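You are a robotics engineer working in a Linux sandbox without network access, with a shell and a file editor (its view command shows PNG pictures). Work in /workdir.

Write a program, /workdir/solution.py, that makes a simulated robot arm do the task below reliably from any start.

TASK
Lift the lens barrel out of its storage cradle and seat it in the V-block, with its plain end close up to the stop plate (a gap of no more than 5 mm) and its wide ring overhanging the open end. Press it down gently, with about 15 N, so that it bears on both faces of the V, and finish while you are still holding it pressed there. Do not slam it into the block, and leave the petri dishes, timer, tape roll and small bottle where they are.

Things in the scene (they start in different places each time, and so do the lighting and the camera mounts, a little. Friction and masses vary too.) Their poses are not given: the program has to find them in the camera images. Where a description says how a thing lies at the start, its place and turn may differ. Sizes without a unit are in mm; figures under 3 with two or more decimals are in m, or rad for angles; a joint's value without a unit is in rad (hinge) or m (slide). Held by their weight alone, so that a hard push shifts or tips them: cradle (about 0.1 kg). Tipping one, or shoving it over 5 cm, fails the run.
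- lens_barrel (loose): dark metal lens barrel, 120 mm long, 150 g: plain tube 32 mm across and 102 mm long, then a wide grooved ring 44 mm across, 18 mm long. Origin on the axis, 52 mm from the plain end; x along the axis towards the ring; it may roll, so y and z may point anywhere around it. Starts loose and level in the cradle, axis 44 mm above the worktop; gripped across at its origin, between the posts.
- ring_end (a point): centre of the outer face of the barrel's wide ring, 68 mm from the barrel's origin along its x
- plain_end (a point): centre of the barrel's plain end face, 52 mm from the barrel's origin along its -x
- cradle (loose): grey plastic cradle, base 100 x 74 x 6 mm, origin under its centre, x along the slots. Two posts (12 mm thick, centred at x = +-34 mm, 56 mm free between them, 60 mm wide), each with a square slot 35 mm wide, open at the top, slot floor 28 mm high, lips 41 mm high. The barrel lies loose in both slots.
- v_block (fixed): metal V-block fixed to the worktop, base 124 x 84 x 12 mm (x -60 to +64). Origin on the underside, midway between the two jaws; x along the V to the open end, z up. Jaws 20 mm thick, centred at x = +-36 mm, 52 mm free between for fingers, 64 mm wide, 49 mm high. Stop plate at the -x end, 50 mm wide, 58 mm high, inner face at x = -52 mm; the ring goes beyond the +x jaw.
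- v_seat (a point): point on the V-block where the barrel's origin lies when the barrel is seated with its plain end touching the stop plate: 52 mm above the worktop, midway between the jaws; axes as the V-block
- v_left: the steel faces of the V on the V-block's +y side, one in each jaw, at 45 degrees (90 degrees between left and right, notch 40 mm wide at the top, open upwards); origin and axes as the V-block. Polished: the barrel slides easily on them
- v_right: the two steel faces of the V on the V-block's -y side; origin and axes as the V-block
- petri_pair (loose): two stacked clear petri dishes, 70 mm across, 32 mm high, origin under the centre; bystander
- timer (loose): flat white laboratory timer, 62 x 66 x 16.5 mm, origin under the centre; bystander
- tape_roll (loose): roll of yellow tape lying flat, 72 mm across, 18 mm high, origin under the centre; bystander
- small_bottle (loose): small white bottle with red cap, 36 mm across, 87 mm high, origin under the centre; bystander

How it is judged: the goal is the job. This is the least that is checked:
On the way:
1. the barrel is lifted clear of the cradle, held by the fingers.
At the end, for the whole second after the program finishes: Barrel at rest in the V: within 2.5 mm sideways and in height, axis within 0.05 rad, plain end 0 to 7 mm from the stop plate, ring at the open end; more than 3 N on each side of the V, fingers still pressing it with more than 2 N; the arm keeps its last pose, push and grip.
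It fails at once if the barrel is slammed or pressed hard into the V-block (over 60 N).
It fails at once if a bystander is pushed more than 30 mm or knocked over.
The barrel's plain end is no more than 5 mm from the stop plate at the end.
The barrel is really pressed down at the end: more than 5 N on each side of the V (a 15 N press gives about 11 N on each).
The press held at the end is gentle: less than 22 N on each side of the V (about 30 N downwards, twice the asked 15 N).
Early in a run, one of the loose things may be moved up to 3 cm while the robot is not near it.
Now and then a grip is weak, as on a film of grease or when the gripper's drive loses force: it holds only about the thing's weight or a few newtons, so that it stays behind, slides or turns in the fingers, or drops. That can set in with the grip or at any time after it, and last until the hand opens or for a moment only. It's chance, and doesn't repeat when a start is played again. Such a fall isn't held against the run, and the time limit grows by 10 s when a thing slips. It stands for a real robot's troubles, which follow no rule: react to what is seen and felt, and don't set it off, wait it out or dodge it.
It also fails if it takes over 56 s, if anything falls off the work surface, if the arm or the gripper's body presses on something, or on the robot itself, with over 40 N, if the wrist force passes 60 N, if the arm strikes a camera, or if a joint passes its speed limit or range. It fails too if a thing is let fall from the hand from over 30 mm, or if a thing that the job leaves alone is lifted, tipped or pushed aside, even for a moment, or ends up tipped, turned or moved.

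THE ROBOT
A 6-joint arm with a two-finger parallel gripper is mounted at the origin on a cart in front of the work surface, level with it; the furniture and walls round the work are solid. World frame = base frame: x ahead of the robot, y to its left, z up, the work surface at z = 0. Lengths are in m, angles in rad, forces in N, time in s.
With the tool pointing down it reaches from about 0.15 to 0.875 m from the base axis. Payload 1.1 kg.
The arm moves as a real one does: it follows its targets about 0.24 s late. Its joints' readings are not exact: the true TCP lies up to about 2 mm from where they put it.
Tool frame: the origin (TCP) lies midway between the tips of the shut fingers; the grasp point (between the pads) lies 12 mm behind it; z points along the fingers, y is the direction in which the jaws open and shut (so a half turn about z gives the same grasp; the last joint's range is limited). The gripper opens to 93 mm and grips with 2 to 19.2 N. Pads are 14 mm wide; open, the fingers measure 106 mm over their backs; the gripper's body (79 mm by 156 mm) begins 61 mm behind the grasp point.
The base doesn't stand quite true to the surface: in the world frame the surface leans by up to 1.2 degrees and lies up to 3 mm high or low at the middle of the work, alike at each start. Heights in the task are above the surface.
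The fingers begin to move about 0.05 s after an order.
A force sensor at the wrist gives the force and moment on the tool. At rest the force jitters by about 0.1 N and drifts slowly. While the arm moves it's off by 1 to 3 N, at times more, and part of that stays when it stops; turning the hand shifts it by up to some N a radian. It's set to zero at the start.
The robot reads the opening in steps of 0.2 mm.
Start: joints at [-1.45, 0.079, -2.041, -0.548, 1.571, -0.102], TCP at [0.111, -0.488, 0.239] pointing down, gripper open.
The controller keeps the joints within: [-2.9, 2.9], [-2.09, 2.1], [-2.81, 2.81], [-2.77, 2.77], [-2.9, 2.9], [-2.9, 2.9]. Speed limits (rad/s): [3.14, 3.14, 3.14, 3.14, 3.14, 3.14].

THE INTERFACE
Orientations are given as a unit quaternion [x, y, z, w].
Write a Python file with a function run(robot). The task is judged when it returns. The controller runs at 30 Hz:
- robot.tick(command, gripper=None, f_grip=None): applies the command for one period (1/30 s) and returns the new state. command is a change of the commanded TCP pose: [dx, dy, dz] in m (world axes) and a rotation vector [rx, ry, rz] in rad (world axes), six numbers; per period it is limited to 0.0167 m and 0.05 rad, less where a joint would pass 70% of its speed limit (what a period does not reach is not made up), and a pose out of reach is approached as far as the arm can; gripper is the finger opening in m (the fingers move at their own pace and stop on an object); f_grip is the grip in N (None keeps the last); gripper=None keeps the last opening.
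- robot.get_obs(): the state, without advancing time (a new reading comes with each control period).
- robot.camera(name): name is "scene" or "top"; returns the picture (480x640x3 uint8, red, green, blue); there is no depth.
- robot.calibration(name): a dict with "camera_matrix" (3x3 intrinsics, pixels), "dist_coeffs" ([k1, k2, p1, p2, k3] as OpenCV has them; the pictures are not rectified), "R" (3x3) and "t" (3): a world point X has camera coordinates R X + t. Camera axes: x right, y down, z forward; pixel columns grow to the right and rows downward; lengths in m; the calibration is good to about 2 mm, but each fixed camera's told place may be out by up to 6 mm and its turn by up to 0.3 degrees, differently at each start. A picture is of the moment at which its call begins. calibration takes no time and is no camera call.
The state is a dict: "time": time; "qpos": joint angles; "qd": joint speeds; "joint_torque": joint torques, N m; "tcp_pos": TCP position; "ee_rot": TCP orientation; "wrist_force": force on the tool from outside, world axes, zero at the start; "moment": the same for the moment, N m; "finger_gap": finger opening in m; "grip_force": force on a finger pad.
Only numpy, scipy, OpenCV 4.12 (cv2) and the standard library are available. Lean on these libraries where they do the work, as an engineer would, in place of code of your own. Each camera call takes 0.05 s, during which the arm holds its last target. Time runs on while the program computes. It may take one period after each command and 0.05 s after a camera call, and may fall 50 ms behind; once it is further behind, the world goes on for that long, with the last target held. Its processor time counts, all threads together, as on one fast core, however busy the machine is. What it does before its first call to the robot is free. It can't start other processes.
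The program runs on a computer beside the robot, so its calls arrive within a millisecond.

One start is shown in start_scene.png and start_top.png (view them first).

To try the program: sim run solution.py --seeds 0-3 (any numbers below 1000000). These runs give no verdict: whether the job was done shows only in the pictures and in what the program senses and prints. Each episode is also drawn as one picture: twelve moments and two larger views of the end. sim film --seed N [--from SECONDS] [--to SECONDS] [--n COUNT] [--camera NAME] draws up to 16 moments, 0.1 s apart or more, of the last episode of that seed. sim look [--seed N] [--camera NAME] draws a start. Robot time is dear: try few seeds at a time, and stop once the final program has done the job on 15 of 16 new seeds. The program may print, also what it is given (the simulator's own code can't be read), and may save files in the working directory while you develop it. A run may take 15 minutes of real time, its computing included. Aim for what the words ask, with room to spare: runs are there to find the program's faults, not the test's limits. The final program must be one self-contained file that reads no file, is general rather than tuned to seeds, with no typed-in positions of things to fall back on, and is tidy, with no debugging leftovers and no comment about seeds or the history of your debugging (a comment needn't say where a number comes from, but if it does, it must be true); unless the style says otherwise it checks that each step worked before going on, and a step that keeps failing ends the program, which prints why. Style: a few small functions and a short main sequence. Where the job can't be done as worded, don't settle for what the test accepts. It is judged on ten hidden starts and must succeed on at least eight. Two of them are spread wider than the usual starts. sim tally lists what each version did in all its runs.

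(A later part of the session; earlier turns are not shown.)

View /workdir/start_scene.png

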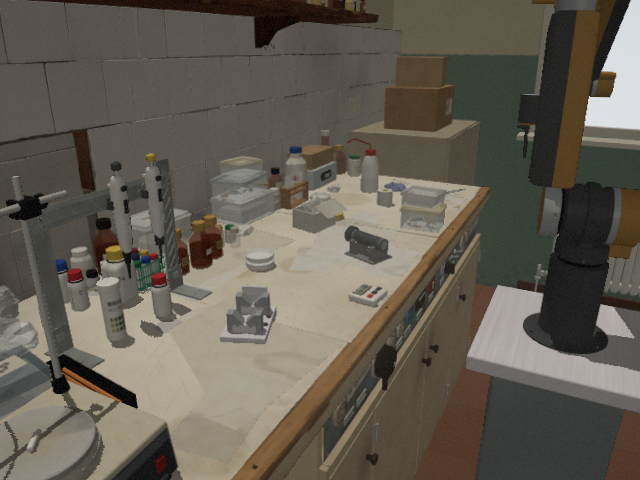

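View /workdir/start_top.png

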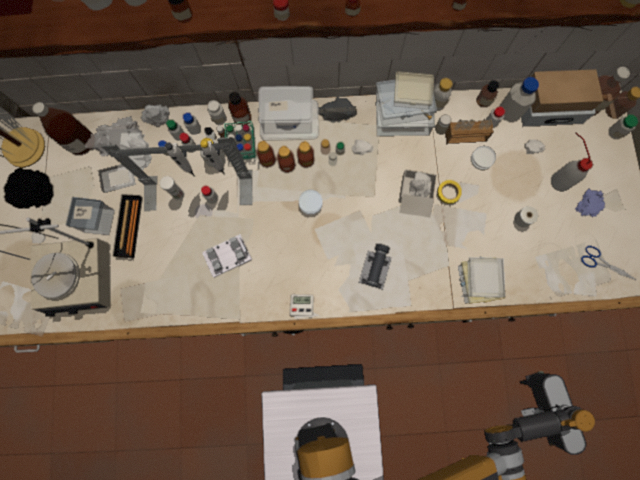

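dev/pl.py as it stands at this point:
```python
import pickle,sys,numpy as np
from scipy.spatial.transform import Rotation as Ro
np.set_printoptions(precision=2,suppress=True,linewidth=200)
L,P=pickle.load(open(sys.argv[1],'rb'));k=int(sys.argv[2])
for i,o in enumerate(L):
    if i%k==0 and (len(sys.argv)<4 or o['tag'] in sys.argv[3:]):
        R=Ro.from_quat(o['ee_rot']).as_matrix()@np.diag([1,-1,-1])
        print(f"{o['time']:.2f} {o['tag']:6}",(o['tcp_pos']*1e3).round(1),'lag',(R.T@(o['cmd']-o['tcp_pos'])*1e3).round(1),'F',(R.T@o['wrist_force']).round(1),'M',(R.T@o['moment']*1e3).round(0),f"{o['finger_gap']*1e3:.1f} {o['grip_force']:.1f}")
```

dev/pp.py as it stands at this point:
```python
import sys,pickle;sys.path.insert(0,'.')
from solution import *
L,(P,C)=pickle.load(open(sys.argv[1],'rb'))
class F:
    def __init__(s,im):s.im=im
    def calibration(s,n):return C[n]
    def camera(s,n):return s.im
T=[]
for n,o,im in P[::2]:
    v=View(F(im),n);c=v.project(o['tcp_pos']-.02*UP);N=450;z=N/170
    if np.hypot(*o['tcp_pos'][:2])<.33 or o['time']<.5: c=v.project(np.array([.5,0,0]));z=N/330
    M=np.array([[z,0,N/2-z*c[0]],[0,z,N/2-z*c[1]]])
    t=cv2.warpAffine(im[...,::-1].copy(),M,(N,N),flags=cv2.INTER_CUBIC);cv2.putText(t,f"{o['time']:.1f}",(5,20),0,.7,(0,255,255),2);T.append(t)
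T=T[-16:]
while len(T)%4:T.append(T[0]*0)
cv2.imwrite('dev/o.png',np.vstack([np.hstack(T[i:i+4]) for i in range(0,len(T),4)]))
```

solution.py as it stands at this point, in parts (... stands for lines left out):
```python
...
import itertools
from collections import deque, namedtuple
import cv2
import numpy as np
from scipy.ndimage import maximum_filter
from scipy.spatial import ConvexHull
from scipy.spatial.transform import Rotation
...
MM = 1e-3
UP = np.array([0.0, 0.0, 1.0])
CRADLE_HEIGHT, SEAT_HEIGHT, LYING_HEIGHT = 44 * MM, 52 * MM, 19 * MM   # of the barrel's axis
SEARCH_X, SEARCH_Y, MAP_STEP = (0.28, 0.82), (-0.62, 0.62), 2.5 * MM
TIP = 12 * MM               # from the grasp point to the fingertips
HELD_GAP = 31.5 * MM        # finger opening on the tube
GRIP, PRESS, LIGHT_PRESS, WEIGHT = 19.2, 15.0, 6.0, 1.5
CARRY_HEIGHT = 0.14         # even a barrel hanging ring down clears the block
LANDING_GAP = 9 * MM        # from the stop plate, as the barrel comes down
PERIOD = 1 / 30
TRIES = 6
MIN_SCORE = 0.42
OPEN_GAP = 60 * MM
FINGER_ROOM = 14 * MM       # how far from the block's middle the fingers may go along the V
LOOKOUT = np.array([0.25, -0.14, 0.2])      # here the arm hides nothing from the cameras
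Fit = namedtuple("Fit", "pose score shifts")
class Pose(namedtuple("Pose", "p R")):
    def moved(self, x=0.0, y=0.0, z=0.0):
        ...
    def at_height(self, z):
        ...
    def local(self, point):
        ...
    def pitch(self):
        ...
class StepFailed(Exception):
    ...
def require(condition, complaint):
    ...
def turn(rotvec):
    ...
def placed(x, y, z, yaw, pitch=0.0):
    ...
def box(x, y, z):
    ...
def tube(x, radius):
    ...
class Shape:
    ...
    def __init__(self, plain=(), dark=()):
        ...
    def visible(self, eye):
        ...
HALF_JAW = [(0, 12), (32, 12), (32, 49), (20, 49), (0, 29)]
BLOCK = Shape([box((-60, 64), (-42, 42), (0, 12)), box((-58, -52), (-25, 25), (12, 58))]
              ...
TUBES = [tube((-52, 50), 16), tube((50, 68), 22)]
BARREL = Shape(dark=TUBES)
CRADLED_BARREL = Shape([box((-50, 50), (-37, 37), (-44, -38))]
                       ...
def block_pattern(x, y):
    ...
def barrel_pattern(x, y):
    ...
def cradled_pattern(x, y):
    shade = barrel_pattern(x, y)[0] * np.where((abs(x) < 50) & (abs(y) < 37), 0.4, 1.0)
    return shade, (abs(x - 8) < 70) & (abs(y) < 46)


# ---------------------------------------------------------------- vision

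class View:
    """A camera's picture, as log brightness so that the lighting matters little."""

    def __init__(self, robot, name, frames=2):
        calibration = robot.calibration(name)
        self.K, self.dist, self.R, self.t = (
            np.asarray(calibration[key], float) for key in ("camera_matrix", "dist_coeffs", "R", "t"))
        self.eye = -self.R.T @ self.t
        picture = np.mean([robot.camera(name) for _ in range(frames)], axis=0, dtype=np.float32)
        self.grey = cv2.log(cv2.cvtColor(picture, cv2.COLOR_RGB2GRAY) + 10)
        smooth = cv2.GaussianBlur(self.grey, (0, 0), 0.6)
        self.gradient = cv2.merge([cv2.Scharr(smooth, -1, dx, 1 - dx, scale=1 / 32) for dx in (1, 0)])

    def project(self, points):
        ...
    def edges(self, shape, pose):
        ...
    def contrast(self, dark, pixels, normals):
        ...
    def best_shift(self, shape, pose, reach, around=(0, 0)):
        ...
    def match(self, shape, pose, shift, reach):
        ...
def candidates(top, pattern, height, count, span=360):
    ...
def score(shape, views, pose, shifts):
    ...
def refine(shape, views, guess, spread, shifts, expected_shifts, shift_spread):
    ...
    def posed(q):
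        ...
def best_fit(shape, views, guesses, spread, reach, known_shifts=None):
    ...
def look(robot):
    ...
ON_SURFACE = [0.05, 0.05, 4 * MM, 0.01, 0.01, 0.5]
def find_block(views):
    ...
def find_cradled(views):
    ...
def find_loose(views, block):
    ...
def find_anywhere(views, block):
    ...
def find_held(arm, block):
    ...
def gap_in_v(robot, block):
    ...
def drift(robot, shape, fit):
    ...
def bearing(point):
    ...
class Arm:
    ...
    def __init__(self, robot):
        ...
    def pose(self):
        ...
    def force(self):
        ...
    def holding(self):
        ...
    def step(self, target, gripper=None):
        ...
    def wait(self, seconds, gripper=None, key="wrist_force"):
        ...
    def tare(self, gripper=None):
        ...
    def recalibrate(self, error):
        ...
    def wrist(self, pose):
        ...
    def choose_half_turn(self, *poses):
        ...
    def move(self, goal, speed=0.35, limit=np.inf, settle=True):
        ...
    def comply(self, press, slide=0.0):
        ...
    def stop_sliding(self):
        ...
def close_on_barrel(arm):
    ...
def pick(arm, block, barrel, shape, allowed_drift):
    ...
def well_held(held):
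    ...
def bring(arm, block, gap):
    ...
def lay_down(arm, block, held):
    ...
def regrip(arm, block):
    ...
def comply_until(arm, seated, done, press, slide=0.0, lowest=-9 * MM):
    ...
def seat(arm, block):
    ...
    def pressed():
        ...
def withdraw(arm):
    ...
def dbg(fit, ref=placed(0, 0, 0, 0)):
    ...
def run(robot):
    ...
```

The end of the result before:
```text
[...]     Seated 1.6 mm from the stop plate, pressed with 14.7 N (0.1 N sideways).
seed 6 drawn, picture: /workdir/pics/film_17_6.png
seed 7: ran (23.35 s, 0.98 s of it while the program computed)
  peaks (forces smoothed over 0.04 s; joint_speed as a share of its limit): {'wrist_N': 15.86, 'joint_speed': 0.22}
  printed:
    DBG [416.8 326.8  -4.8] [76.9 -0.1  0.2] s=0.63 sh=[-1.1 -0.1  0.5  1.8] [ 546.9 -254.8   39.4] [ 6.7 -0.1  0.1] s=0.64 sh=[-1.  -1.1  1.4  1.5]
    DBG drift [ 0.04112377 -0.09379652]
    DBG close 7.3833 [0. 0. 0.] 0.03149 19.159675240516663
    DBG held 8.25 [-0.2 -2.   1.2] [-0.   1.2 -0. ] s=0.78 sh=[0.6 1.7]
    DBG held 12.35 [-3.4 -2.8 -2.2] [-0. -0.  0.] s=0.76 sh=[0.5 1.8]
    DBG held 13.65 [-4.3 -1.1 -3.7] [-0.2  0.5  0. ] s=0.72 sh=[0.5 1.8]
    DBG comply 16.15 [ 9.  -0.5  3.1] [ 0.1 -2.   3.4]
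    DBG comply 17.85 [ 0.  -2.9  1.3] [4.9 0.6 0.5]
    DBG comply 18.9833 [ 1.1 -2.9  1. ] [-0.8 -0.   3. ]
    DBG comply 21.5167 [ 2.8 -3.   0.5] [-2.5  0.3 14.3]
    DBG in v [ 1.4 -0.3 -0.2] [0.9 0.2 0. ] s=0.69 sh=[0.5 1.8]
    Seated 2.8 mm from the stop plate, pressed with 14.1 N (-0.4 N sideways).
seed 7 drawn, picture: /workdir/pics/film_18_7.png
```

```bash
cd /workdir; python3 dev/pl.py dev/L3.pkl 4 seat | sed -n 18,110p; python3 dev/pl.py dev/L5.pkl 4 seat; python3 dev/pp.py dev/L5.pkl
```

View /workdir/dev/o.png

```text
17.22 seat   [594.7  97.   37.3] lag [-1.   0.2 -0.6] F [0.8 4.6 5.9] M [ 699. -229.   21.] 31.5 19.2
17.35 seat   [594.7  97.   37.3] lag [-1.8  0.7 -0.3] F [0.7 4.5 5.9] M [ 709. -230.  -14.] 31.5 19.2
17.48 seat   [594.7  96.9  37.3] lag [-2.5  1.2  0. ] F [1.6 4.2 5.7] M [ 610. -392.  -46.] 31.5 19.2
17.62 seat   [594.9  96.3  37.4] lag [-2.6  1.5  0.1] F [1.  0.6 2.4] M [  29. -255.  -51.] 31.5 19.2
17.75 seat   [595.3  94.9  37.4] lag [-1.9  1.2 -0.2] F [ 0.2 -2.3  0.6] M [-422. -175.  -68.] 31.5 19.2
17.88 seat   [595.6  93.7  37.6] lag [-1.6  0.6 -0.5] F [ 0.5 -2.9  0.8] M [-537. -189.  -64.] 31.5 19.2
18.02 seat   [595.7  92.7  37.7] lag [-1.4  0.  -0.7] F [ 0.4 -2.9  1.5] M [-587. -199.  -66.] 31.5 19.2
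18.15 seat   [595.9  92.   37.8] lag [-1.4 -0.5 -0.8] F [ 0.5 -3.9  2.5] M [-715. -232.  -70.] 31.5 19.2
18.28 seat   [596.1  91.2  37.8] lag [-1.4 -1.  -0.9] F [ 0.4 -3.   1.3] M [-549. -195.  -59.] 31.5 19.2
18.42 seat   [596.6  90.3  37.8] lag [-1.2 -1.3 -1. ] F [ 0.1 -1.7  0.7] M [-349. -146.  -52.] 31.5 19.2
18.55 seat   [597.   90.3  37.3] lag [-1.9 -1.1 -0.6] F [ 2.7 -1.   1.3] M [-171. -593.  -19.] 31.5 19.2
18.68 seat   [597.1  90.3  37.3] lag [-2.7 -0.8 -0.4] F [5.7 4.8 7.1] M [  793. -1089.   -56.] 31.5 19.2
18.82 seat   [597.1  90.3  37.3] lag [-3.4 -0.2  0.1] F [7.  4.9 7.4] M [  788. -1323.   -36.] 31.5 19.2
18.95 seat   [597.1  90.3  37.2] lag [0.  0.2 0.5] F [8.8 5.1 8.3] M [  789. -1585.   -59.] 31.5 19.2
19.08 seat   [597.1  90.3  37.3] lag [0.5 0.7 0.9] F [7.1 3.7 7.3] M [  577. -1320.   -34.] 31.5 19.2
19.22 seat   [597.   90.4  37.3] lag [0.8 0.7 0.9] F [ 4.1 -3.   0.2] M [-591. -764.   16.] 31.5 19.2
19.35 seat   [596.9  90.3  37.4] lag [1.2 0.1 0.7] F [ 2.8 -3.2  0.1] M [-641. -589.   25.] 31.5 19.2
19.48 seat   [596.7  90.2  37.7] lag [ 1.6 -0.6  0.3] F [ 1.6 -2.9 -0.1] M [-559. -402.    8.] 31.5 19.2
19.62 seat   [596.6  90.2  37.8] lag [ 2.  -1.  -0.1] F [ 0.2 -1.9 -0.1] M [-388. -145.  -30.] 31.5 19.2
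19.75 seat   [596.5  90.5  37.8] lag [ 2.1 -1.3 -0.3] F [-0.7 -1.4  0. ] M [-287.   19.  -49.] 31.5 19.2
19.88 seat   [596.3  91.4  37.8] lag [-0.2 -1.3 -0.5] F [-0.6 -1.1 -0.6] M [-215.    4.  -42.] 31.5 19.2
20.02 seat   [596.3  91.8  37.8] lag [-0.7 -1.3 -1.5] F [-0.1 -0.8 -0.7] M [-133.  -16.  -23.] 31.5 19.2
20.15 seat   [596.5  91.9  37.3] lag [-0.6 -1.1 -2.1] F [0.1 5.2 4.1] M [ 780. -137.   15.] 31.5 19.2
20.28 seat   [596.6  91.9  37.2] lag [-0.6 -0.1 -2.1] F [ 1.7 12.1 11.5] M [2079. -405.  -28.] 31.5 19.2
20.42 seat   [596.6  91.8  37.2] lag [-0.6  0.9 -1.7] F [ 1.9 12.9 11.3] M [2181. -424.  -45.] 31.5 19.2
20.55 seat   [596.6  91.8  37.2] lag [-0.6  2.  -1.4] F [ 1.6  9.4 10.4] M [1573. -355.  -61.] 31.5 19.2
20.68 seat   [596.6  91.8  37.2] lag [-0.6  2.9 -1.4] F [0.8 4.1 6.8] M [ 660. -240.  -59.] 31.5 19.2
20.82 seat   [596.6  91.8  37.3] lag [-0.6  3.  -2. ] F [ 0.2 -2.3  2.6] M [-442.  -94.  -67.] 31.5 19.2
20.95 seat   [596.5  91.7  37.3] lag [-0.5  2.4 -2.8] F [ 0.7 -5.5  2.7] M [-984. -215.  -52.] 31.5 19.2
21.08 seat   [596.5  91.7  37.4] lag [-0.5  1.8 -3.5] F [ 1.  -4.4  2.8] M [-818. -231.  -62.] 31.5 19.2
21.22 seat   [596.6  91.7  37.3] lag [-0.4  1.2 -4.1] F [ 0.8 -4.7  4.2] M [-817. -233.  -42.] 31.5 19.2
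21.35 seat   [596.7  91.6  37.1] lag [-0.3  1.  -4.2] F [ 2.7  1.4 12.7] M [ 155. -555.  -27.] 31.5 19.2
21.48 seat   [596.8  91.5  37. ] lag [-0.2  1.3 -3.9] F [ 3.2  4.2 15.4] M [ 696. -663.  -48.] 31.5 19.2
21.62 seat   [596.8  91.5  37. ] lag [-0.3  1.8 -3.4] F [ 3.4  5.1 16.3] M [ 801. -706.  -43.] 31.5 19.2
21.75 seat   [596.8  91.5  37. ] lag [-0.2  2.4 -3. ] F [ 3.8  5.  16.6] M [ 800. -693.  -49.] 31.5 19.2
21.88 seat   [596.7  91.5  37. ] lag [-0.2  2.9 -2.5] F [ 3.   2.7 14.8] M [ 453. -592.  -39.] 31.5 19.2
22.02 seat   [596.7  91.5  37. ] lag [-0.2  3.  -2.5] F [ 2.6 -2.2  9.6] M [-440. -505.  -37.] 31.5 19.2
22.15 seat   [596.7  91.5  37.1] lag [-0.2  2.6 -2.7] F [ 2.1 -4.1  8.1] M [-759. -440.  -44.] 31.5 19.2
22.28 seat   [596.7  91.5  37. ] lag [-0.2  2.  -2.9] F [ 2.4 -4.1  8.2] M [-764. -441.  -44.] 31.5 19.2
22.42 seat   [596.7  91.5  37.1] lag [-0.2  1.5 -3.2] F [ 2.1 -3.9  8.2] M [-758. -443.  -37.] 31.5 19.2
22.55 seat   [596.7  91.5  37. ] lag [-0.2  1.  -3.4] F [ 2.  -2.7  8.2] M [-489. -475.  -44.] 31.5 19.2
22.68 seat   [596.8  91.4  37. ] lag [-0.2  0.8 -3.6] F [ 2.9  1.4 11.8] M [ 156. -565.  -40.] 31.5 19.2
22.82 seat   [596.8  91.4  37. ] lag [-0.2  1.1 -3.5] F [ 3.5  4.  14.2] M [ 613. -672.  -49.] 31.5 19.2
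22.95 seat   [596.8  91.5  37. ] lag [-0.2  1.6 -3.3] F [ 3.5  4.  14.6] M [ 633. -680.  -42.] 31.5 19.2
23.08 seat   [596.8  91.5  37. ] lag [-0.2  2.  -3. ] F [ 3.5  4.  14.5] M [ 639. -681.  -39.] 31.5 19.2
23.22 seat   [596.8  91.5  37. ] lag [-0.2  2.4 -2.8] F [ 3.5  4.  14.3] M [ 634. -670.  -38.] 31.5 19.2
23.35 seat   [596.8  91.5  37. ] lag [-0.2  2.8 -2.6] F [ 3.   2.2 14.2] M [ 320. -589.  -35.] 31.5 19.2
23.48 seat   [596.7  91.5  37. ] lag [-0.2  2.7 -2.6] F [ 2.1 -1.8 10. ] M [-360. -407.  -39.] 31.5 19.2
23.62 seat   [596.8  91.5  37. ] lag [-0.2  2.4 -2.8] F [ 1.8 -2.4  9.4] M [-471. -383.  -40.] 31.5 19.2
23.75 seat   [596.7  91.5  37. ] lag [-0.2  2.1 -3. ] F [ 1.9 -2.4  9.4] M [-474. -380.  -34.] 31.5 19.2
23.88 seat   [596.8  91.4  37. ] lag [-0.2  1.8 -3.2] F [ 1.9 -2.4  9.4] M [-466. -387.  -45.] 31.5 19.2
24.02 seat   [596.7  91.5  37. ] lag [-0.2  1.4 -3.4] F [ 1.8 -2.6  9.4] M [-470. -383.  -40.] 31.5 19.2
24.15 seat   [596.8  91.5  37. ] lag [-0.2  1.2 -3.6] F [ 2.3 -0.9  9.4] M [-202. -447.  -43.] 31.5 19.2
24.28 seat   [596.8  91.5  37. ] lag [-0.2  1.2 -3.7] F [ 2.8  2.  12.7] M [ 328. -587.  -39.] 31.5 19.2
24.42 seat   [596.8  91.5  37. ] lag [-0.2  1.5 -3.6] F [ 3.3  3.2 13.7] M [ 508. -635.  -43.] 31.5 19.2
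24.55 seat   [596.8  91.4  37. ] lag [-0.1  1.8 -3.4] F [ 3.3  3.3 13.7] M [ 507. -639.  -36.] 31.5 19.2
24.68 seat   [596.8  91.4  37. ] lag [-0.1  2.1 -3.2] F [ 3.3  3.3 13.8] M [ 505. -632.  -44.] 31.5 19.2
24.82 seat   [596.8  91.4  37. ] lag [-0.1  2.5 -3. ] F [ 3.3  3.3 14.1] M [ 507. -636.  -44.] 31.5 19.2
24.95 seat   [596.8  91.4  37. ] lag [-0.2  2.8 -2.9] F [ 3.   1.7 13.9] M [ 287. -579.  -34.] 31.5 19.2
25.08 seat   [596.8  91.4  37. ] lag [-0.2  2.9 -2.8] F [ 2.5 -0.2 12. ] M [ -90. -482.  -40.] 31.5 19.2
25.22 seat   [596.7  91.5  37. ] lag [-0.2  2.7 -2.9] F [ 1.8 -2.1 10.5] M [-345. -411.  -45.] 31.5 19.2
25.35 seat   [596.8  91.5  37. ] lag [-0.2  2.5 -3.1] F [ 2.6 -1.9 10.6] M [-363. -493.  -34.] 31.5 19.2
25.48 seat   [596.7  91.4  37. ] lag [-0.1  2.1 -3.1] F [ 2.4 -1.8 10.7] M [-361. -496.  -36.] 31.5 19.2
25.62 seat   [596.7  91.5  37. ] lag [-0.2  1.9 -3.3] F [ 2.6 -2.  10.6] M [-370. -497.  -36.] 31.5 19.2
25.75 seat   [596.7  91.4  37. ] lag [-0.1  1.6 -3.3] F [ 2.7 -2.  10.5] M [-361. -500.  -36.] 31.5 19.2
25.88 seat   [596.8  91.4  37. ] lag [-0.2  1.4 -3.5] F [ 3.  -0.6 11. ] M [-142. -553.  -32.] 31.5 19.2
26.02 seat   [596.8  91.4  37. ] lag [-0.1  1.3 -3.6] F [ 3.1  0.3 11. ] M [  -8. -590.  -39.] 31.5 19.2
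26.15 seat   [596.8  91.4  37. ] lag [-0.1  1.4 -3.7] F [ 3.7  1.7 13. ] M [ 294. -665.  -35.] 31.5 19.2
26.28 seat   [596.8  91.4  37. ] lag [-0.1  1.6 -3.7] F [ 3.6  2.3 13.4] M [ 359. -668.  -35.] 31.5 19.2
26.42 seat   [596.8  91.4  37. ] lag [-0.1  1.8 -3.6] F [ 3.6  2.2 13.1] M [ 353. -664.  -38.] 31.5 19.2
26.55 seat   [596.7  91.4  36.9] lag [-0.2  2.  -3.4] F [ 3.5  2.5 13.4] M [ 359. -672.  -40.] 31.5 19.2
26.68 seat   [596.8  91.4  37. ] lag [-0.1  2.3 -3.4] F [ 3.5  2.3 13.6] M [ 361. -663.  -36.] 31.5 19.2
26.82 seat   [596.8  91.4  37. ] lag [-0.1  2.6 -3.3] F [ 3.7  2.1 13.4] M [ 364. -673.  -40.] 31.5 19.2
30.22 seat   [596.4  91.1  39.6] lag [ 0.2  0.6 -1.4] F [-0.1 -1.  -0.7] M [-224.   -1.   -6.] 31.5 19.2
30.35 seat   [596.4  91.1  39.6] lag [ 0.2  0.4 -1.7] F [-0.3 -1.  -0.6] M [-222.   -7.   -3.] 31.5 19.2
30.48 seat   [596.4  91.1  39.5] lag [ 0.2  0.2 -2. ] F [-0.3 -1.1 -0.7] M [-250.  -14.  -13.] 31.5 19.2
30.62 seat   [596.5  91.1  39.4] lag [ 0.2  0.1 -2.2] F [-0.2 -1.1  0.2] M [-245.  -14.   -3.] 31.5 19.2
30.75 seat   [596.8  91.2  39.1] lag [ 0.   0.2 -2.1] F [0.8 1.8 5.6] M [ 301. -175.    5.] 31.5 19.2
30.88 seat   [596.8  91.2  39. ] lag [-0.8  0.5 -1.8] F [1.2 4.2 7.9] M [ 679. -277.    3.] 31.5 19.2
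31.02 seat   [596.8  91.2  39. ] lag [-1.6  1.  -1.3] F [1.4 4.4 7.7] M [ 697. -278.   -7.] 31.5 19.2
31.15 seat   [596.8  91.2  39. ] lag [-2.4  1.5 -0.9] F [1.8 4.  7.9] M [ 684. -358.  -43.] 31.5 19.2
31.28 seat   [596.9  90.8  39. ] lag [-2.8  1.8 -0.5] F [2.  1.9 6.1] M [ 243. -355.  -69.] 31.5 19.2
31.42 seat   [597.1  90.1  39.1] lag [-2.8  1.7 -0.4] F [ 1.  -2.8  2.6] M [-545. -208.  -60.] 31.5 19.2
31.55 seat   [597.1  90.   39.1] lag [-3.5  1.3 -0.4] F [ 5.  -4.6  2. ] M [-803. -862.  -74.] 31.5 19.2
31.68 seat   [597.1  90.   39.1] lag [ 0.2  0.8 -0.3] F [ 5.3 -4.6  2.4] M [-857. -936.  -82.] 31.5 19.2
31.82 seat   [597.1  90.   39.1] lag [ 0.6  0.2 -0.3] F [ 3.  -4.9  2. ] M [-921. -559.  -30.] 31.5 19.2
31.95 seat   [597.1  90.   39.1] lag [ 1.1 -0.4 -0.3] F [ 1.6 -4.3  1.3] M [-763. -330.   -7.] 31.5 19.2
32.08 seat   [597.1  90.   39.1] lag [ 1.4 -0.9 -0.4] F [ 0.7 -3.4  0.7] M [-640. -162.   13.] 31.5 19.2
32.22 seat   [597.1  90.   39.1] lag [ 1.8 -1.3 -0.6] F [-0.7 -1.7  0.8] M [-347.   64.   29.] 31.5 19.2
32.35 seat   [597.1  90.4  39.1] lag [ 1.9 -1.4 -0.7] F [-1.1  1.6  2.1] M [184. 153.  52.] 31.5 19.2
32.48 seat   [596.9  90.7  39. ] lag [ 1.9 -1.1 -0.7] F [-2.   5.3  5. ] M [883. 265.  47.] 31.5 19.2
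32.62 seat   [596.9  90.8  39.1] lag [-0.  -0.6 -0.6] F [-2.4  6.9  6.5] M [1144.  321.   58.] 31.5 19.2
32.75 seat   [596.9  90.8  39.1] lag [-0.   0.2 -0.9] F [-2.   7.2  6.7] M [1151.  311.   52.] 31.5 19.2
14.41 seat   [632.7 201.6  44.2] lag [ 0.2  0.1 -0.9] F [-0.6 -0.4 -1.7] M [-11.  32.  34.] 31.5 19.2
14.54 seat   [632.7 201.6  44. ] lag [ 0.2  0.1 -1.8] F [-0.9 -0.4 -1.4] M [-13.  29.  31.] 31.5 19.2
14.68 seat   [632.7 201.6  43.2] lag [ 0.2  0.1 -2.1] F [-0.8 -0.2 -1.8] M [-11.  21.  34.] 31.5 19.2
14.81 seat   [632.6 201.8  42.6] lag [-0.2  0.1 -2.1] F [-1.9  3.9  2.8] M [662. 199.  25.] 31.5 19.2
14.94 seat   [632.6 202.1  42.4] lag [-1.3  0.6 -1.7] F [-2.   6.   5.3] M [993. 272.  23.] 31.5 19.2
15.07 seat   [632.4 202.2  42.3] lag [-2.2  1.1 -1.2] F [-0.7  4.   4.5] M [691.  35.  24.] 31.5 19.2
15.21 seat   [631.1 201.9  41.2] lag [-2.4  0.3 -0. ] F [-0.6  2.5  1.4] M [408.   2.  18.] 31.5 19.2
15.34 seat   [630.4 201.6  40.4] lag [-2.8 -0.1  0.5] F [2.6 0.9 0.8] M [ 217. -493.   -2.] 31.5 19.2
15.47 seat   [630.2 201.5  40.7] lag [ 0.2 -0.3 -0. ] F [ 5.  -0.6 -1.2] M [ -94. -955.   -9.] 31.5 19.2
15.61 seat   [630.2 201.5  40.7] lag [ 0.6 -0.3 -0.5] F [ 5.1 -1.  -1.4] M [-153. -965.    6.] 31.5 19.2
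15.74 seat   [630.2 201.5  40.7] lag [ 1.  -0.4 -0.9] F [ 4.  -0.9 -1.9] M [-125. -764.    7.] 31.5 19.2
15.88 seat   [630.3 201.5  40.6] lag [ 1.4 -0.3 -1.2] F [ 2.7  0.2 -1.5] M [  76. -551.  -39.] 31.5 19.2
16.01 seat   [630.4 201.5  40.4] lag [ 1.8  0.1 -1.1] F [-1.4  6.   4.6] M [1061.  147.  -20.] 31.5 19.2
16.14 seat   [630.3 201.6  40.3] lag [ 2.1  0.8 -0.7] F [-2.   5.9  5. ] M [1008.  270.   24.] 31.5 19.2
16.27 seat   [630.2 201.9  40.3] lag [ 2.3  1.3 -0.5] F [-1.6  2.4  1.3] M [455. 130.  31.] 31.5 19.2
16.41 seat   [630.1 202.5  40. ] lag [ 2.1  1.3 -0.5] F [-1.1  0.8 -0.7] M [129.  64.  36.] 31.5 19.2
16.54 seat   [629.9 203.1  39.9] lag [-0.6  1.  -1.2] F [-0.8 -0.7 -1.6] M [-45.  39.  40.] 31.5 19.2
16.68 seat   [629.2 203.1  39.3] lag [-0.4  0.3 -1.6] F [-0.7 -0.2 -1.9] M [-16.  26.  31.] 31.5 19.2
16.81 seat   [629.  203.2  38.9] lag [-0.5  0.  -2.3] F [-1.4  1.1  0.2] M [212.  87.  28.] 31.5 19.2
16.94 seat   [629.  203.4  38.6] lag [-0.7  0.3 -2.8] F [-2.   6.5  5.9] M [1083.  291.   19.] 31.5 19.2
17.07 seat   [628.9 203.5  38.5] lag [-0.8  1.2 -2.8] F [-2.4  7.8  8.4] M [1371.  349.   21.] 31.5 19.2
17.21 seat   [628.9 203.6  38.5] lag [-0.9  2.  -2.8] F [-1.1  6.3  7.2] M [1078.  133.   21.] 31.5 19.2
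17.34 seat   [628.1 203.6  37.8] lag [-0.7  1.9 -2.6] F [-0.2  3.4  3.6] M [595. -25.  25.] 31.5 19.2
17.48 seat   [627.5 203.4  37.3] lag [-0.5  1.8 -2.6] F [0.  2.8 4.5] M [509. -90. -29.] 31.5 19.2
17.61 seat   [627.4 203.4  37.2] lag [-0.4  2.  -3.1] F [-0.3  2.4  6.5] M [460. -49. -71.] 31.5 19.1
17.74 seat   [627.5 203.4  37.2] lag [-0.4  2.4 -3.4] F [-0.7  2.6  7.3] M [482.   4. -89.] 31.5 19.1
17.88 seat   [627.4 203.4  37.1] lag [-0.5  2.7 -3.7] F [-1.   2.6  8.5] M [477.  44. -98.] 31.5 19.1
18.01 seat   [627.4 203.4  37.1] lag [-0.5  3.  -3.9] F [-0.9  2.2  8.9] M [ 420.   48. -114.] 31.5 19.1
18.14 seat   [627.4 203.4  37.1] lag [-0.4  3.3 -4.2] F [-0.8  1.5  9.2] M [ 335.   43. -118.] 31.5 19.1
18.27 seat   [627.4 203.4  37. ] lag [-0.4  3.5 -4.4] F [-0.8  1.6  9.4] M [ 280.   50. -136.] 31.5 19.1
18.41 seat   [627.4 203.4  37. ] lag [-0.5  3.7 -4.7] F [-1.1  1.3  9.8] M [ 265.   66. -114.] 31.5 19.1
18.54 seat   [627.4 203.4  37. ] lag [-0.5  3.9 -4.8] F [-1.   0.9  9.8] M [ 229.   65. -116.] 31.5 19.1
18.68 seat   [627.4 203.4  37. ] lag [-0.5  4.  -5.1] F [-0.9  0.7 10. ] M [ 193.   69. -115.] 31.5 19.1
18.81 seat   [627.4 203.4  37. ] lag [-0.5  4.1 -5.2] F [-1.4  1.2 11.5] M [ 325.  143. -107.] 31.5 19.1
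18.94 seat   [627.4 203.4  37. ] lag [-0.4  4.4 -5.4] F [-1.4  0.9 11.3] M [249. 154. -57.] 31.5 19.2
19.07 seat   [627.4 203.4  37. ] lag [-0.4  4.5 -5.5] F [-1.5  0.7 11.2] M [188. 144. -51.] 31.5 19.2
19.21 seat   [627.4 203.4  37. ] lag [-0.5  4.6 -5.6] F [-1.2  0.5 11.2] M [146. 128. -63.] 31.5 19.2
19.34 seat   [627.4 203.4  37. ] lag [-0.5  4.7 -5.7] F [-1.8  0.2 11.1] M [110. 121. -61.] 31.5 19.2
19.48 seat   [627.4 203.4  37. ] lag [-0.5  4.8 -5.9] F [-1.4 -0.2 11.4] M [ 75. 128. -45.] 31.5 19.2
19.61 seat   [627.4 203.4  37. ] lag [-0.5  4.9 -5.9] F [-2.   1.  12.7] M [244. 210. -53.] 31.5 19.2
19.74 seat   [627.4 203.4  37. ] lag [-0.5  5.  -5.9] F [-1.7  0.7 12.8] M [208. 217. -57.] 31.5 19.2
19.88 seat   [627.4 203.4  37. ] lag [-0.5  5.1 -5.9] F [-1.6  0.6 12.6] M [158. 201. -56.] 31.5 19.2
20.11 seat   [627.4 203.4  37. ] lag [-0.5  5.2 -5.9] F [-1.8 -0.2 12.3] M [ 12. 170.  -9.] 31.5 19.2
20.24 seat   [627.4 203.4  36.9] lag [-0.5  5.2 -5.9] F [-1.6 -0.1 12.1] M [ -4. 162. -17.] 31.5 19.2
20.38 seat   [627.5 203.4  37. ] lag [-0.4  5.2 -5.9] F [-1.3 -0.3 12.5] M [ -9. 159. -16.] 31.5 19.2
```

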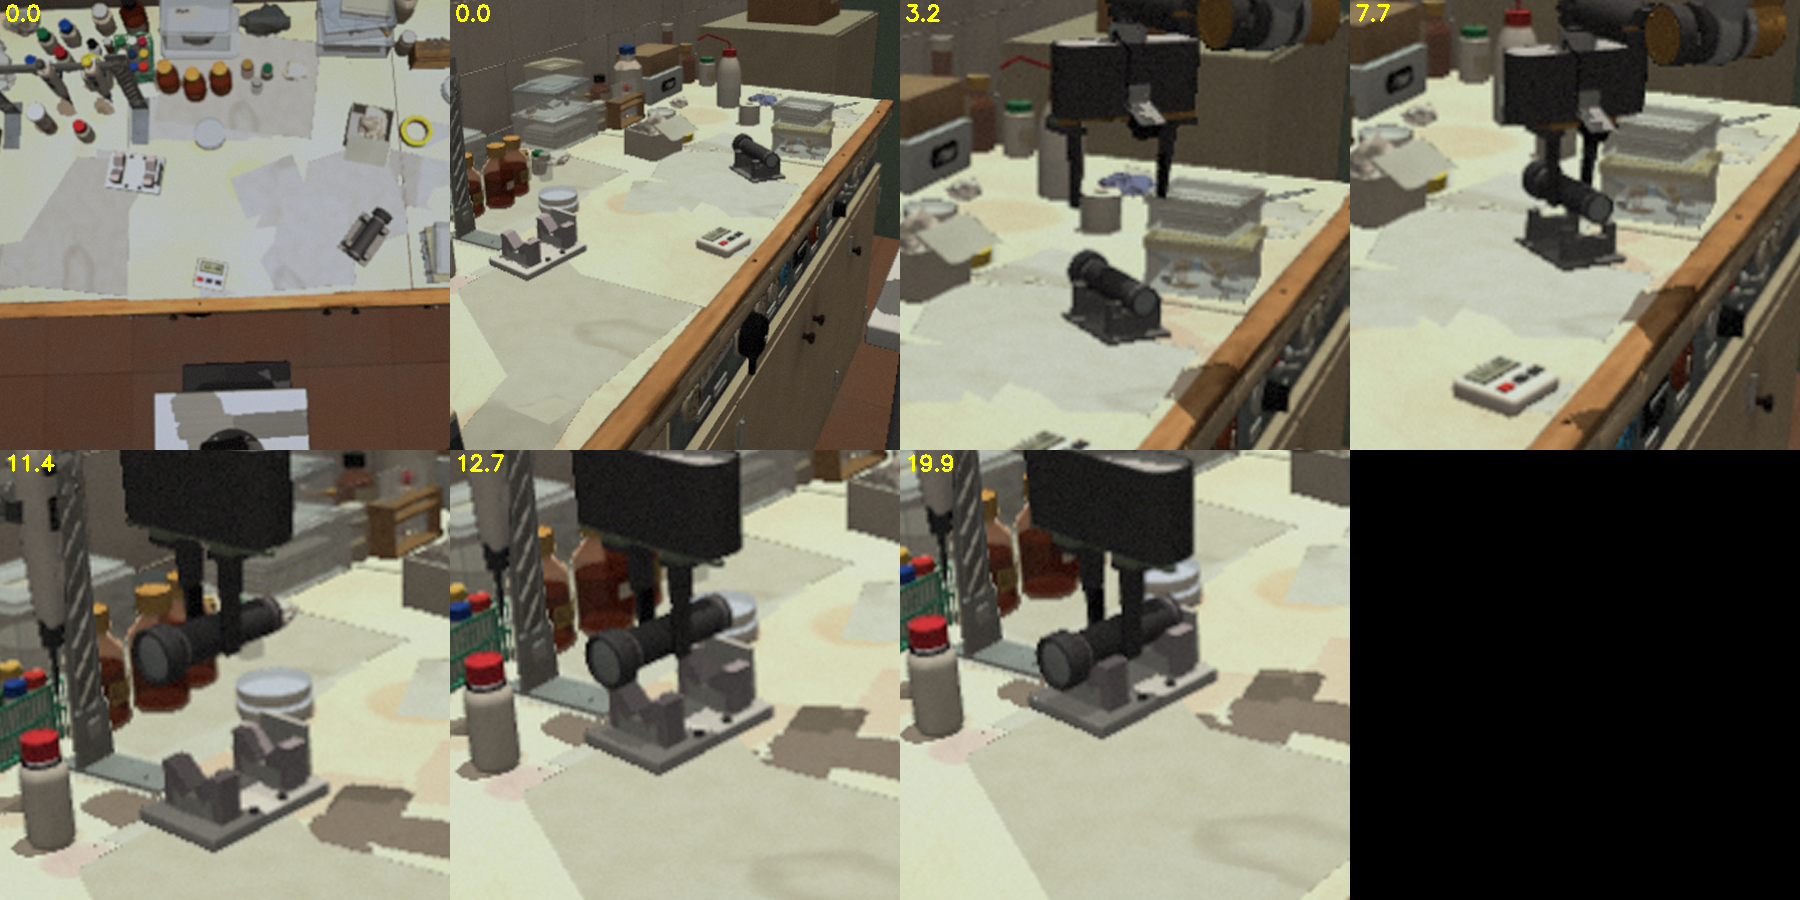

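```bash
cd /workdir; cat > dev/th.py <<'E'
import sys,pickle;sys.path.insert(0,'.')
import solution as S
from solution import *
class F:
    def __init__(s,C,ims):s.C=C;s.ims=ims;s.i=0
    def calibration(s,n):return s.C[n]
    def camera(s,n):s.i+=1;return s.ims[s.i%2][2]
class A: holding=True
for sd in sys.argv[1:]:
    L,(P,C)=pickle.load(open(f'dev/L{sd}.pkl','rb'))
    V=[View(F(C,P[0:2]),'top'),View(F(C,P[2:4]),'scene')]
    b=find_block(V);c=find_cradled(V);print(sd,dbg(b),dbg(c))
    for k in (8,10):
        a=A();a.robot=F(C,P[k:k+2]);o=P[k][1];a.state=o
        a.pose=Pose(o['tcp_pos'],Rotation.from_quat(o['ee_rot']).as_matrix()@np.diag([1,-1,-1])).moved(z=TIP)
        find_held(a,b)
    gap_in_v(F(C,P[-2:]),b)
E
python3 dev/th.py 3 4 5 6 7
python3 - <<'E'
s=open('solution.py').read()
s=s.replace('''        self.grey = cv2.log(cv2.cvtColor(picture, cv2.COLOR_RGB2GRAY) + 10)
        smooth = cv2.GaussianBlur(self.grey, (0, 0), 0.6)
        self.gradient = cv2.merge([cv2.Scharr(smooth, -1, dx, 1 - dx, scale=1 / 32) for dx in (1, 0)])''','''        grey = cv2.cvtColor(picture, cv2.COLOR_RGB2GRAY) + 10
        fine, broad = (cv2.GaussianBlur(grey, (0, 0), sigma) for sigma in (0.6, 3))
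        self.log_grey = cv2.log(grey)
        self.gradient = cv2.merge([cv2.Scharr(fine, -1, dx, 1 - dx, scale=1 / 32) / broad for dx in (1, 0)])''').replace("top.grey","top.log_grey").replace("as log brightness so that","with brightness steps taken as ratios so that")
open('solution.py','w').write(s)
E
echo; python3 dev/th.py 3 4 5 6 7
```

```text
3 [600.5  85.6  -1.5] [ 1.101e+02 -1.000e-01  1.000e-01] s=0.62 sh=[ 0.7  1.5 -1.1  1.2] [ 510.9 -111.5   41.1] [10.9  0.1 -0.2] s=0.68 sh=[-0.5  1.1 -0.9 -0. ]
DBG held 11.95 [-7.5 -2.7  1. ] [0.3 2.6 0. ] s=0.77 sh=[-1.2  1.1]
DBG held 13.2167 [ 0.6 -0.3  3.6] [0.3 2.9 0. ] s=0.74 sh=[-1.1  1.1]
DBG in v [ 1.4 -0.3  0.1] [ 0.  -0.7 -0. ] s=0.71 sh=[-1.2  1.1]
4 [432.8 194.1  -1.8] [93.6 -0.2  0.2] s=0.60 sh=[-1.1  2.4 -1.2  0.5] [ 470.6 -226.7   41.2] [17.6 -0.   0.1] s=0.67 sh=[-1.5  2.4 -1.1 -0.8]
DBG held 11.75 [-8.  -2.9 -0.3] [0.2 0.3 0. ] s=0.74 sh=[-1.2  0.5]
DBG held 13.0167 [-6.9 -2.  -0.4] [0.2 0.7 0. ] s=0.70 sh=[-1.2  0.5]
DBG in v [ 1.2 -0.2  0. ] [0.2 0.2 0. ] s=0.69 sh=[-1.2  0.5]
5 [633.1 192.5  -3.5] [79.6  0.1  0.2] s=0.60 sh=[-0.8  2.5 -1.3  0.8] [ 463.4 -302.    42.3] [-39.9  -0.1   0.1] s=0.67 sh=[-0.5  1.9 -1.  -0.3]
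DBG held 11.4417 [-2.6 -2.3  2.6] [0.3 2.1 0. ] s=0.59 sh=[-1.4  0.8]
DBG held 12.7083 [-6.6 -3.4  2.7] [0.3 0.7 0. ] s=0.66 sh=[-1.4  0.8]
DBG in v [-0.5 -0.2 -0. ] [1.  0.4 0. ] s=0.67 sh=[-1.4  0.8]
6 [480.9 286.1  -2.1] [84.2 -0.   0.1] s=0.55 sh=[-0.5  2.1 -0.8  0.4] [ 564.  -203.2   42.5] [13.9 -0.   0.1] s=0.65 sh=[-0.5  1.1 -1.  -0. ]
DBG held 12.6083 [-4.2 -4.5  1.4] [ 0.2 -0.3 -0. ] s=0.74 sh=[-0.9  0.3]
DBG held 13.875 [-4.8 -4.8  0.5] [0.2 0.1 0. ] s=0.72 sh=[-0.9  0.4]
DBG in v [ 0.1 -0.3  0. ] [ 0.8 -0.1 -0. ] s=0.71 sh=[-0.9  0.4]
7 [416.8 326.8  -4.8] [76.9 -0.1  0.2] s=0.63 sh=[-1.1 -0.1  0.5  1.8] [ 546.9 -254.8   39.4] [ 6.7 -0.1  0.1] s=0.64 sh=[-1.  -1.1  1.4  1.5]
DBG held 12.35 [-3.4 -2.8 -2.2] [-0. -0.  0.] s=0.76 sh=[0.5 1.8]
DBG held 13.65 [-2.9 -2.3 -2.5] [-0.1  0.5 -0. ] s=0.72 sh=[0.5 1.8]
DBG in v [ 1.4 -0.3 -0.2] [0.9 0.2 0. ] s=0.69 sh=[0.5 1.8]

3 [600.4  85.9  -1.4] [ 1.101e+02 -1.000e-01  2.000e-01] s=0.61 sh=[ 0.8  1.4 -1.1  1.2] [ 510.7 -110.9   41.7] [10.7  0.1 -0.2] s=0.68 sh=[-0.3  1.1 -0.9  0.1]
DBG held 11.95 [-7.3 -2.7  1.1] [0.3 2.8 0. ] s=0.75 sh=[-1.2  1.1]
DBG held 13.2167 [-6.4 -2.   1.1] [0.1 3.7 0. ] s=0.72 sh=[-1.1  1.1]
DBG in v [ 1.4 -0.3  0.1] [ 0.1 -0.6 -0. ] s=0.70 sh=[-1.2  1.1]
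4 [432.7 194.4  -1.5] [93.6 -0.2  0.2] s=0.59 sh=[-0.9  2.3 -1.1  0.5] [ 470.3 -226.3   41.6] [17.5  0.   0.1] s=0.66 sh=[-1.3  2.4 -1.2 -0.7]
DBG held 11.75 [-7.4 -2.7  0. ] [0.2 0.3 0. ] s=0.73 sh=[-1.2  0.5]
DBG held 13.0167 [-6.4 -1.8 -0. ] [0.2 0.8 0. ] s=0.70 sh=[-1.2  0.5]
DBG in v [ 1.6 -0.1  0.1] [0.1 0.3 0. ] s=0.68 sh=[-1.2  0.5]
5 [632.8 192.7  -3.2] [79.7  0.1  0.2] s=0.60 sh=[-0.6  2.4 -1.3  0.9] [ 463.3 -301.6   42.4] [-39.7  -0.1   0. ] s=0.66 sh=[-0.4  1.9 -1.1 -0.3]
DBG held 11.4417 [-2.4 -2.1  2.5] [0.3 1.8 0. ] s=0.59 sh=[-1.4  0.8]
DBG held 12.7083 [-6.7 -3.3  2.8] [0.3 0.7 0. ] s=0.64 sh=[-1.4  0.8]
DBG in v [-0.4 -0.2 -0.1] [1.1 0.3 0. ] s=0.66 sh=[-1.4  0.9]
6 [480.7 286.3  -1.8] [84.2  0.   0.1] s=0.54 sh=[-0.3  2.  -0.8  0.4] [ 563.8 -202.8   42.9] [13.8  0.1  0.1] s=0.64 sh=[-0.4  1.1 -1.   0.1]
DBG held 12.6083 [-4.1 -4.4  1.6] [ 0.2 -0.1 -0. ] s=0.73 sh=[-0.9  0.4]
DBG held 13.875 [-4.5 -4.6  0.9] [0.2 0.2 0. ] s=0.71 sh=[-0.9  0.4]
DBG in v [ 0.1 -0.3  0. ] [ 0.8 -0.2 -0. ] s=0.71 sh=[-0.9  0.4]
7 [416.6 327.1  -4.4] [77.  -0.   0.2] s=0.62 sh=[-0.9 -0.2  0.5  1.8] [ 547.  -254.5   39.9] [6.3 0.1 0.1] s=0.62 sh=[-0.9 -1.1  1.3  1.6]
DBG held 12.35 [-3.3 -2.7 -2. ] [-0.  0.  0.] s=0.76 sh=[0.5 1.8]
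DBG held 13.65 [-3.  -2.3 -2.4] [-0.1  0.4  0. ] s=0.71 sh=[0.5 1.8]
DBG in v [ 1.4 -0.3 -0.2] [0.8 0.2 0. ] s=0.68 sh=[0.5 1.9]
```

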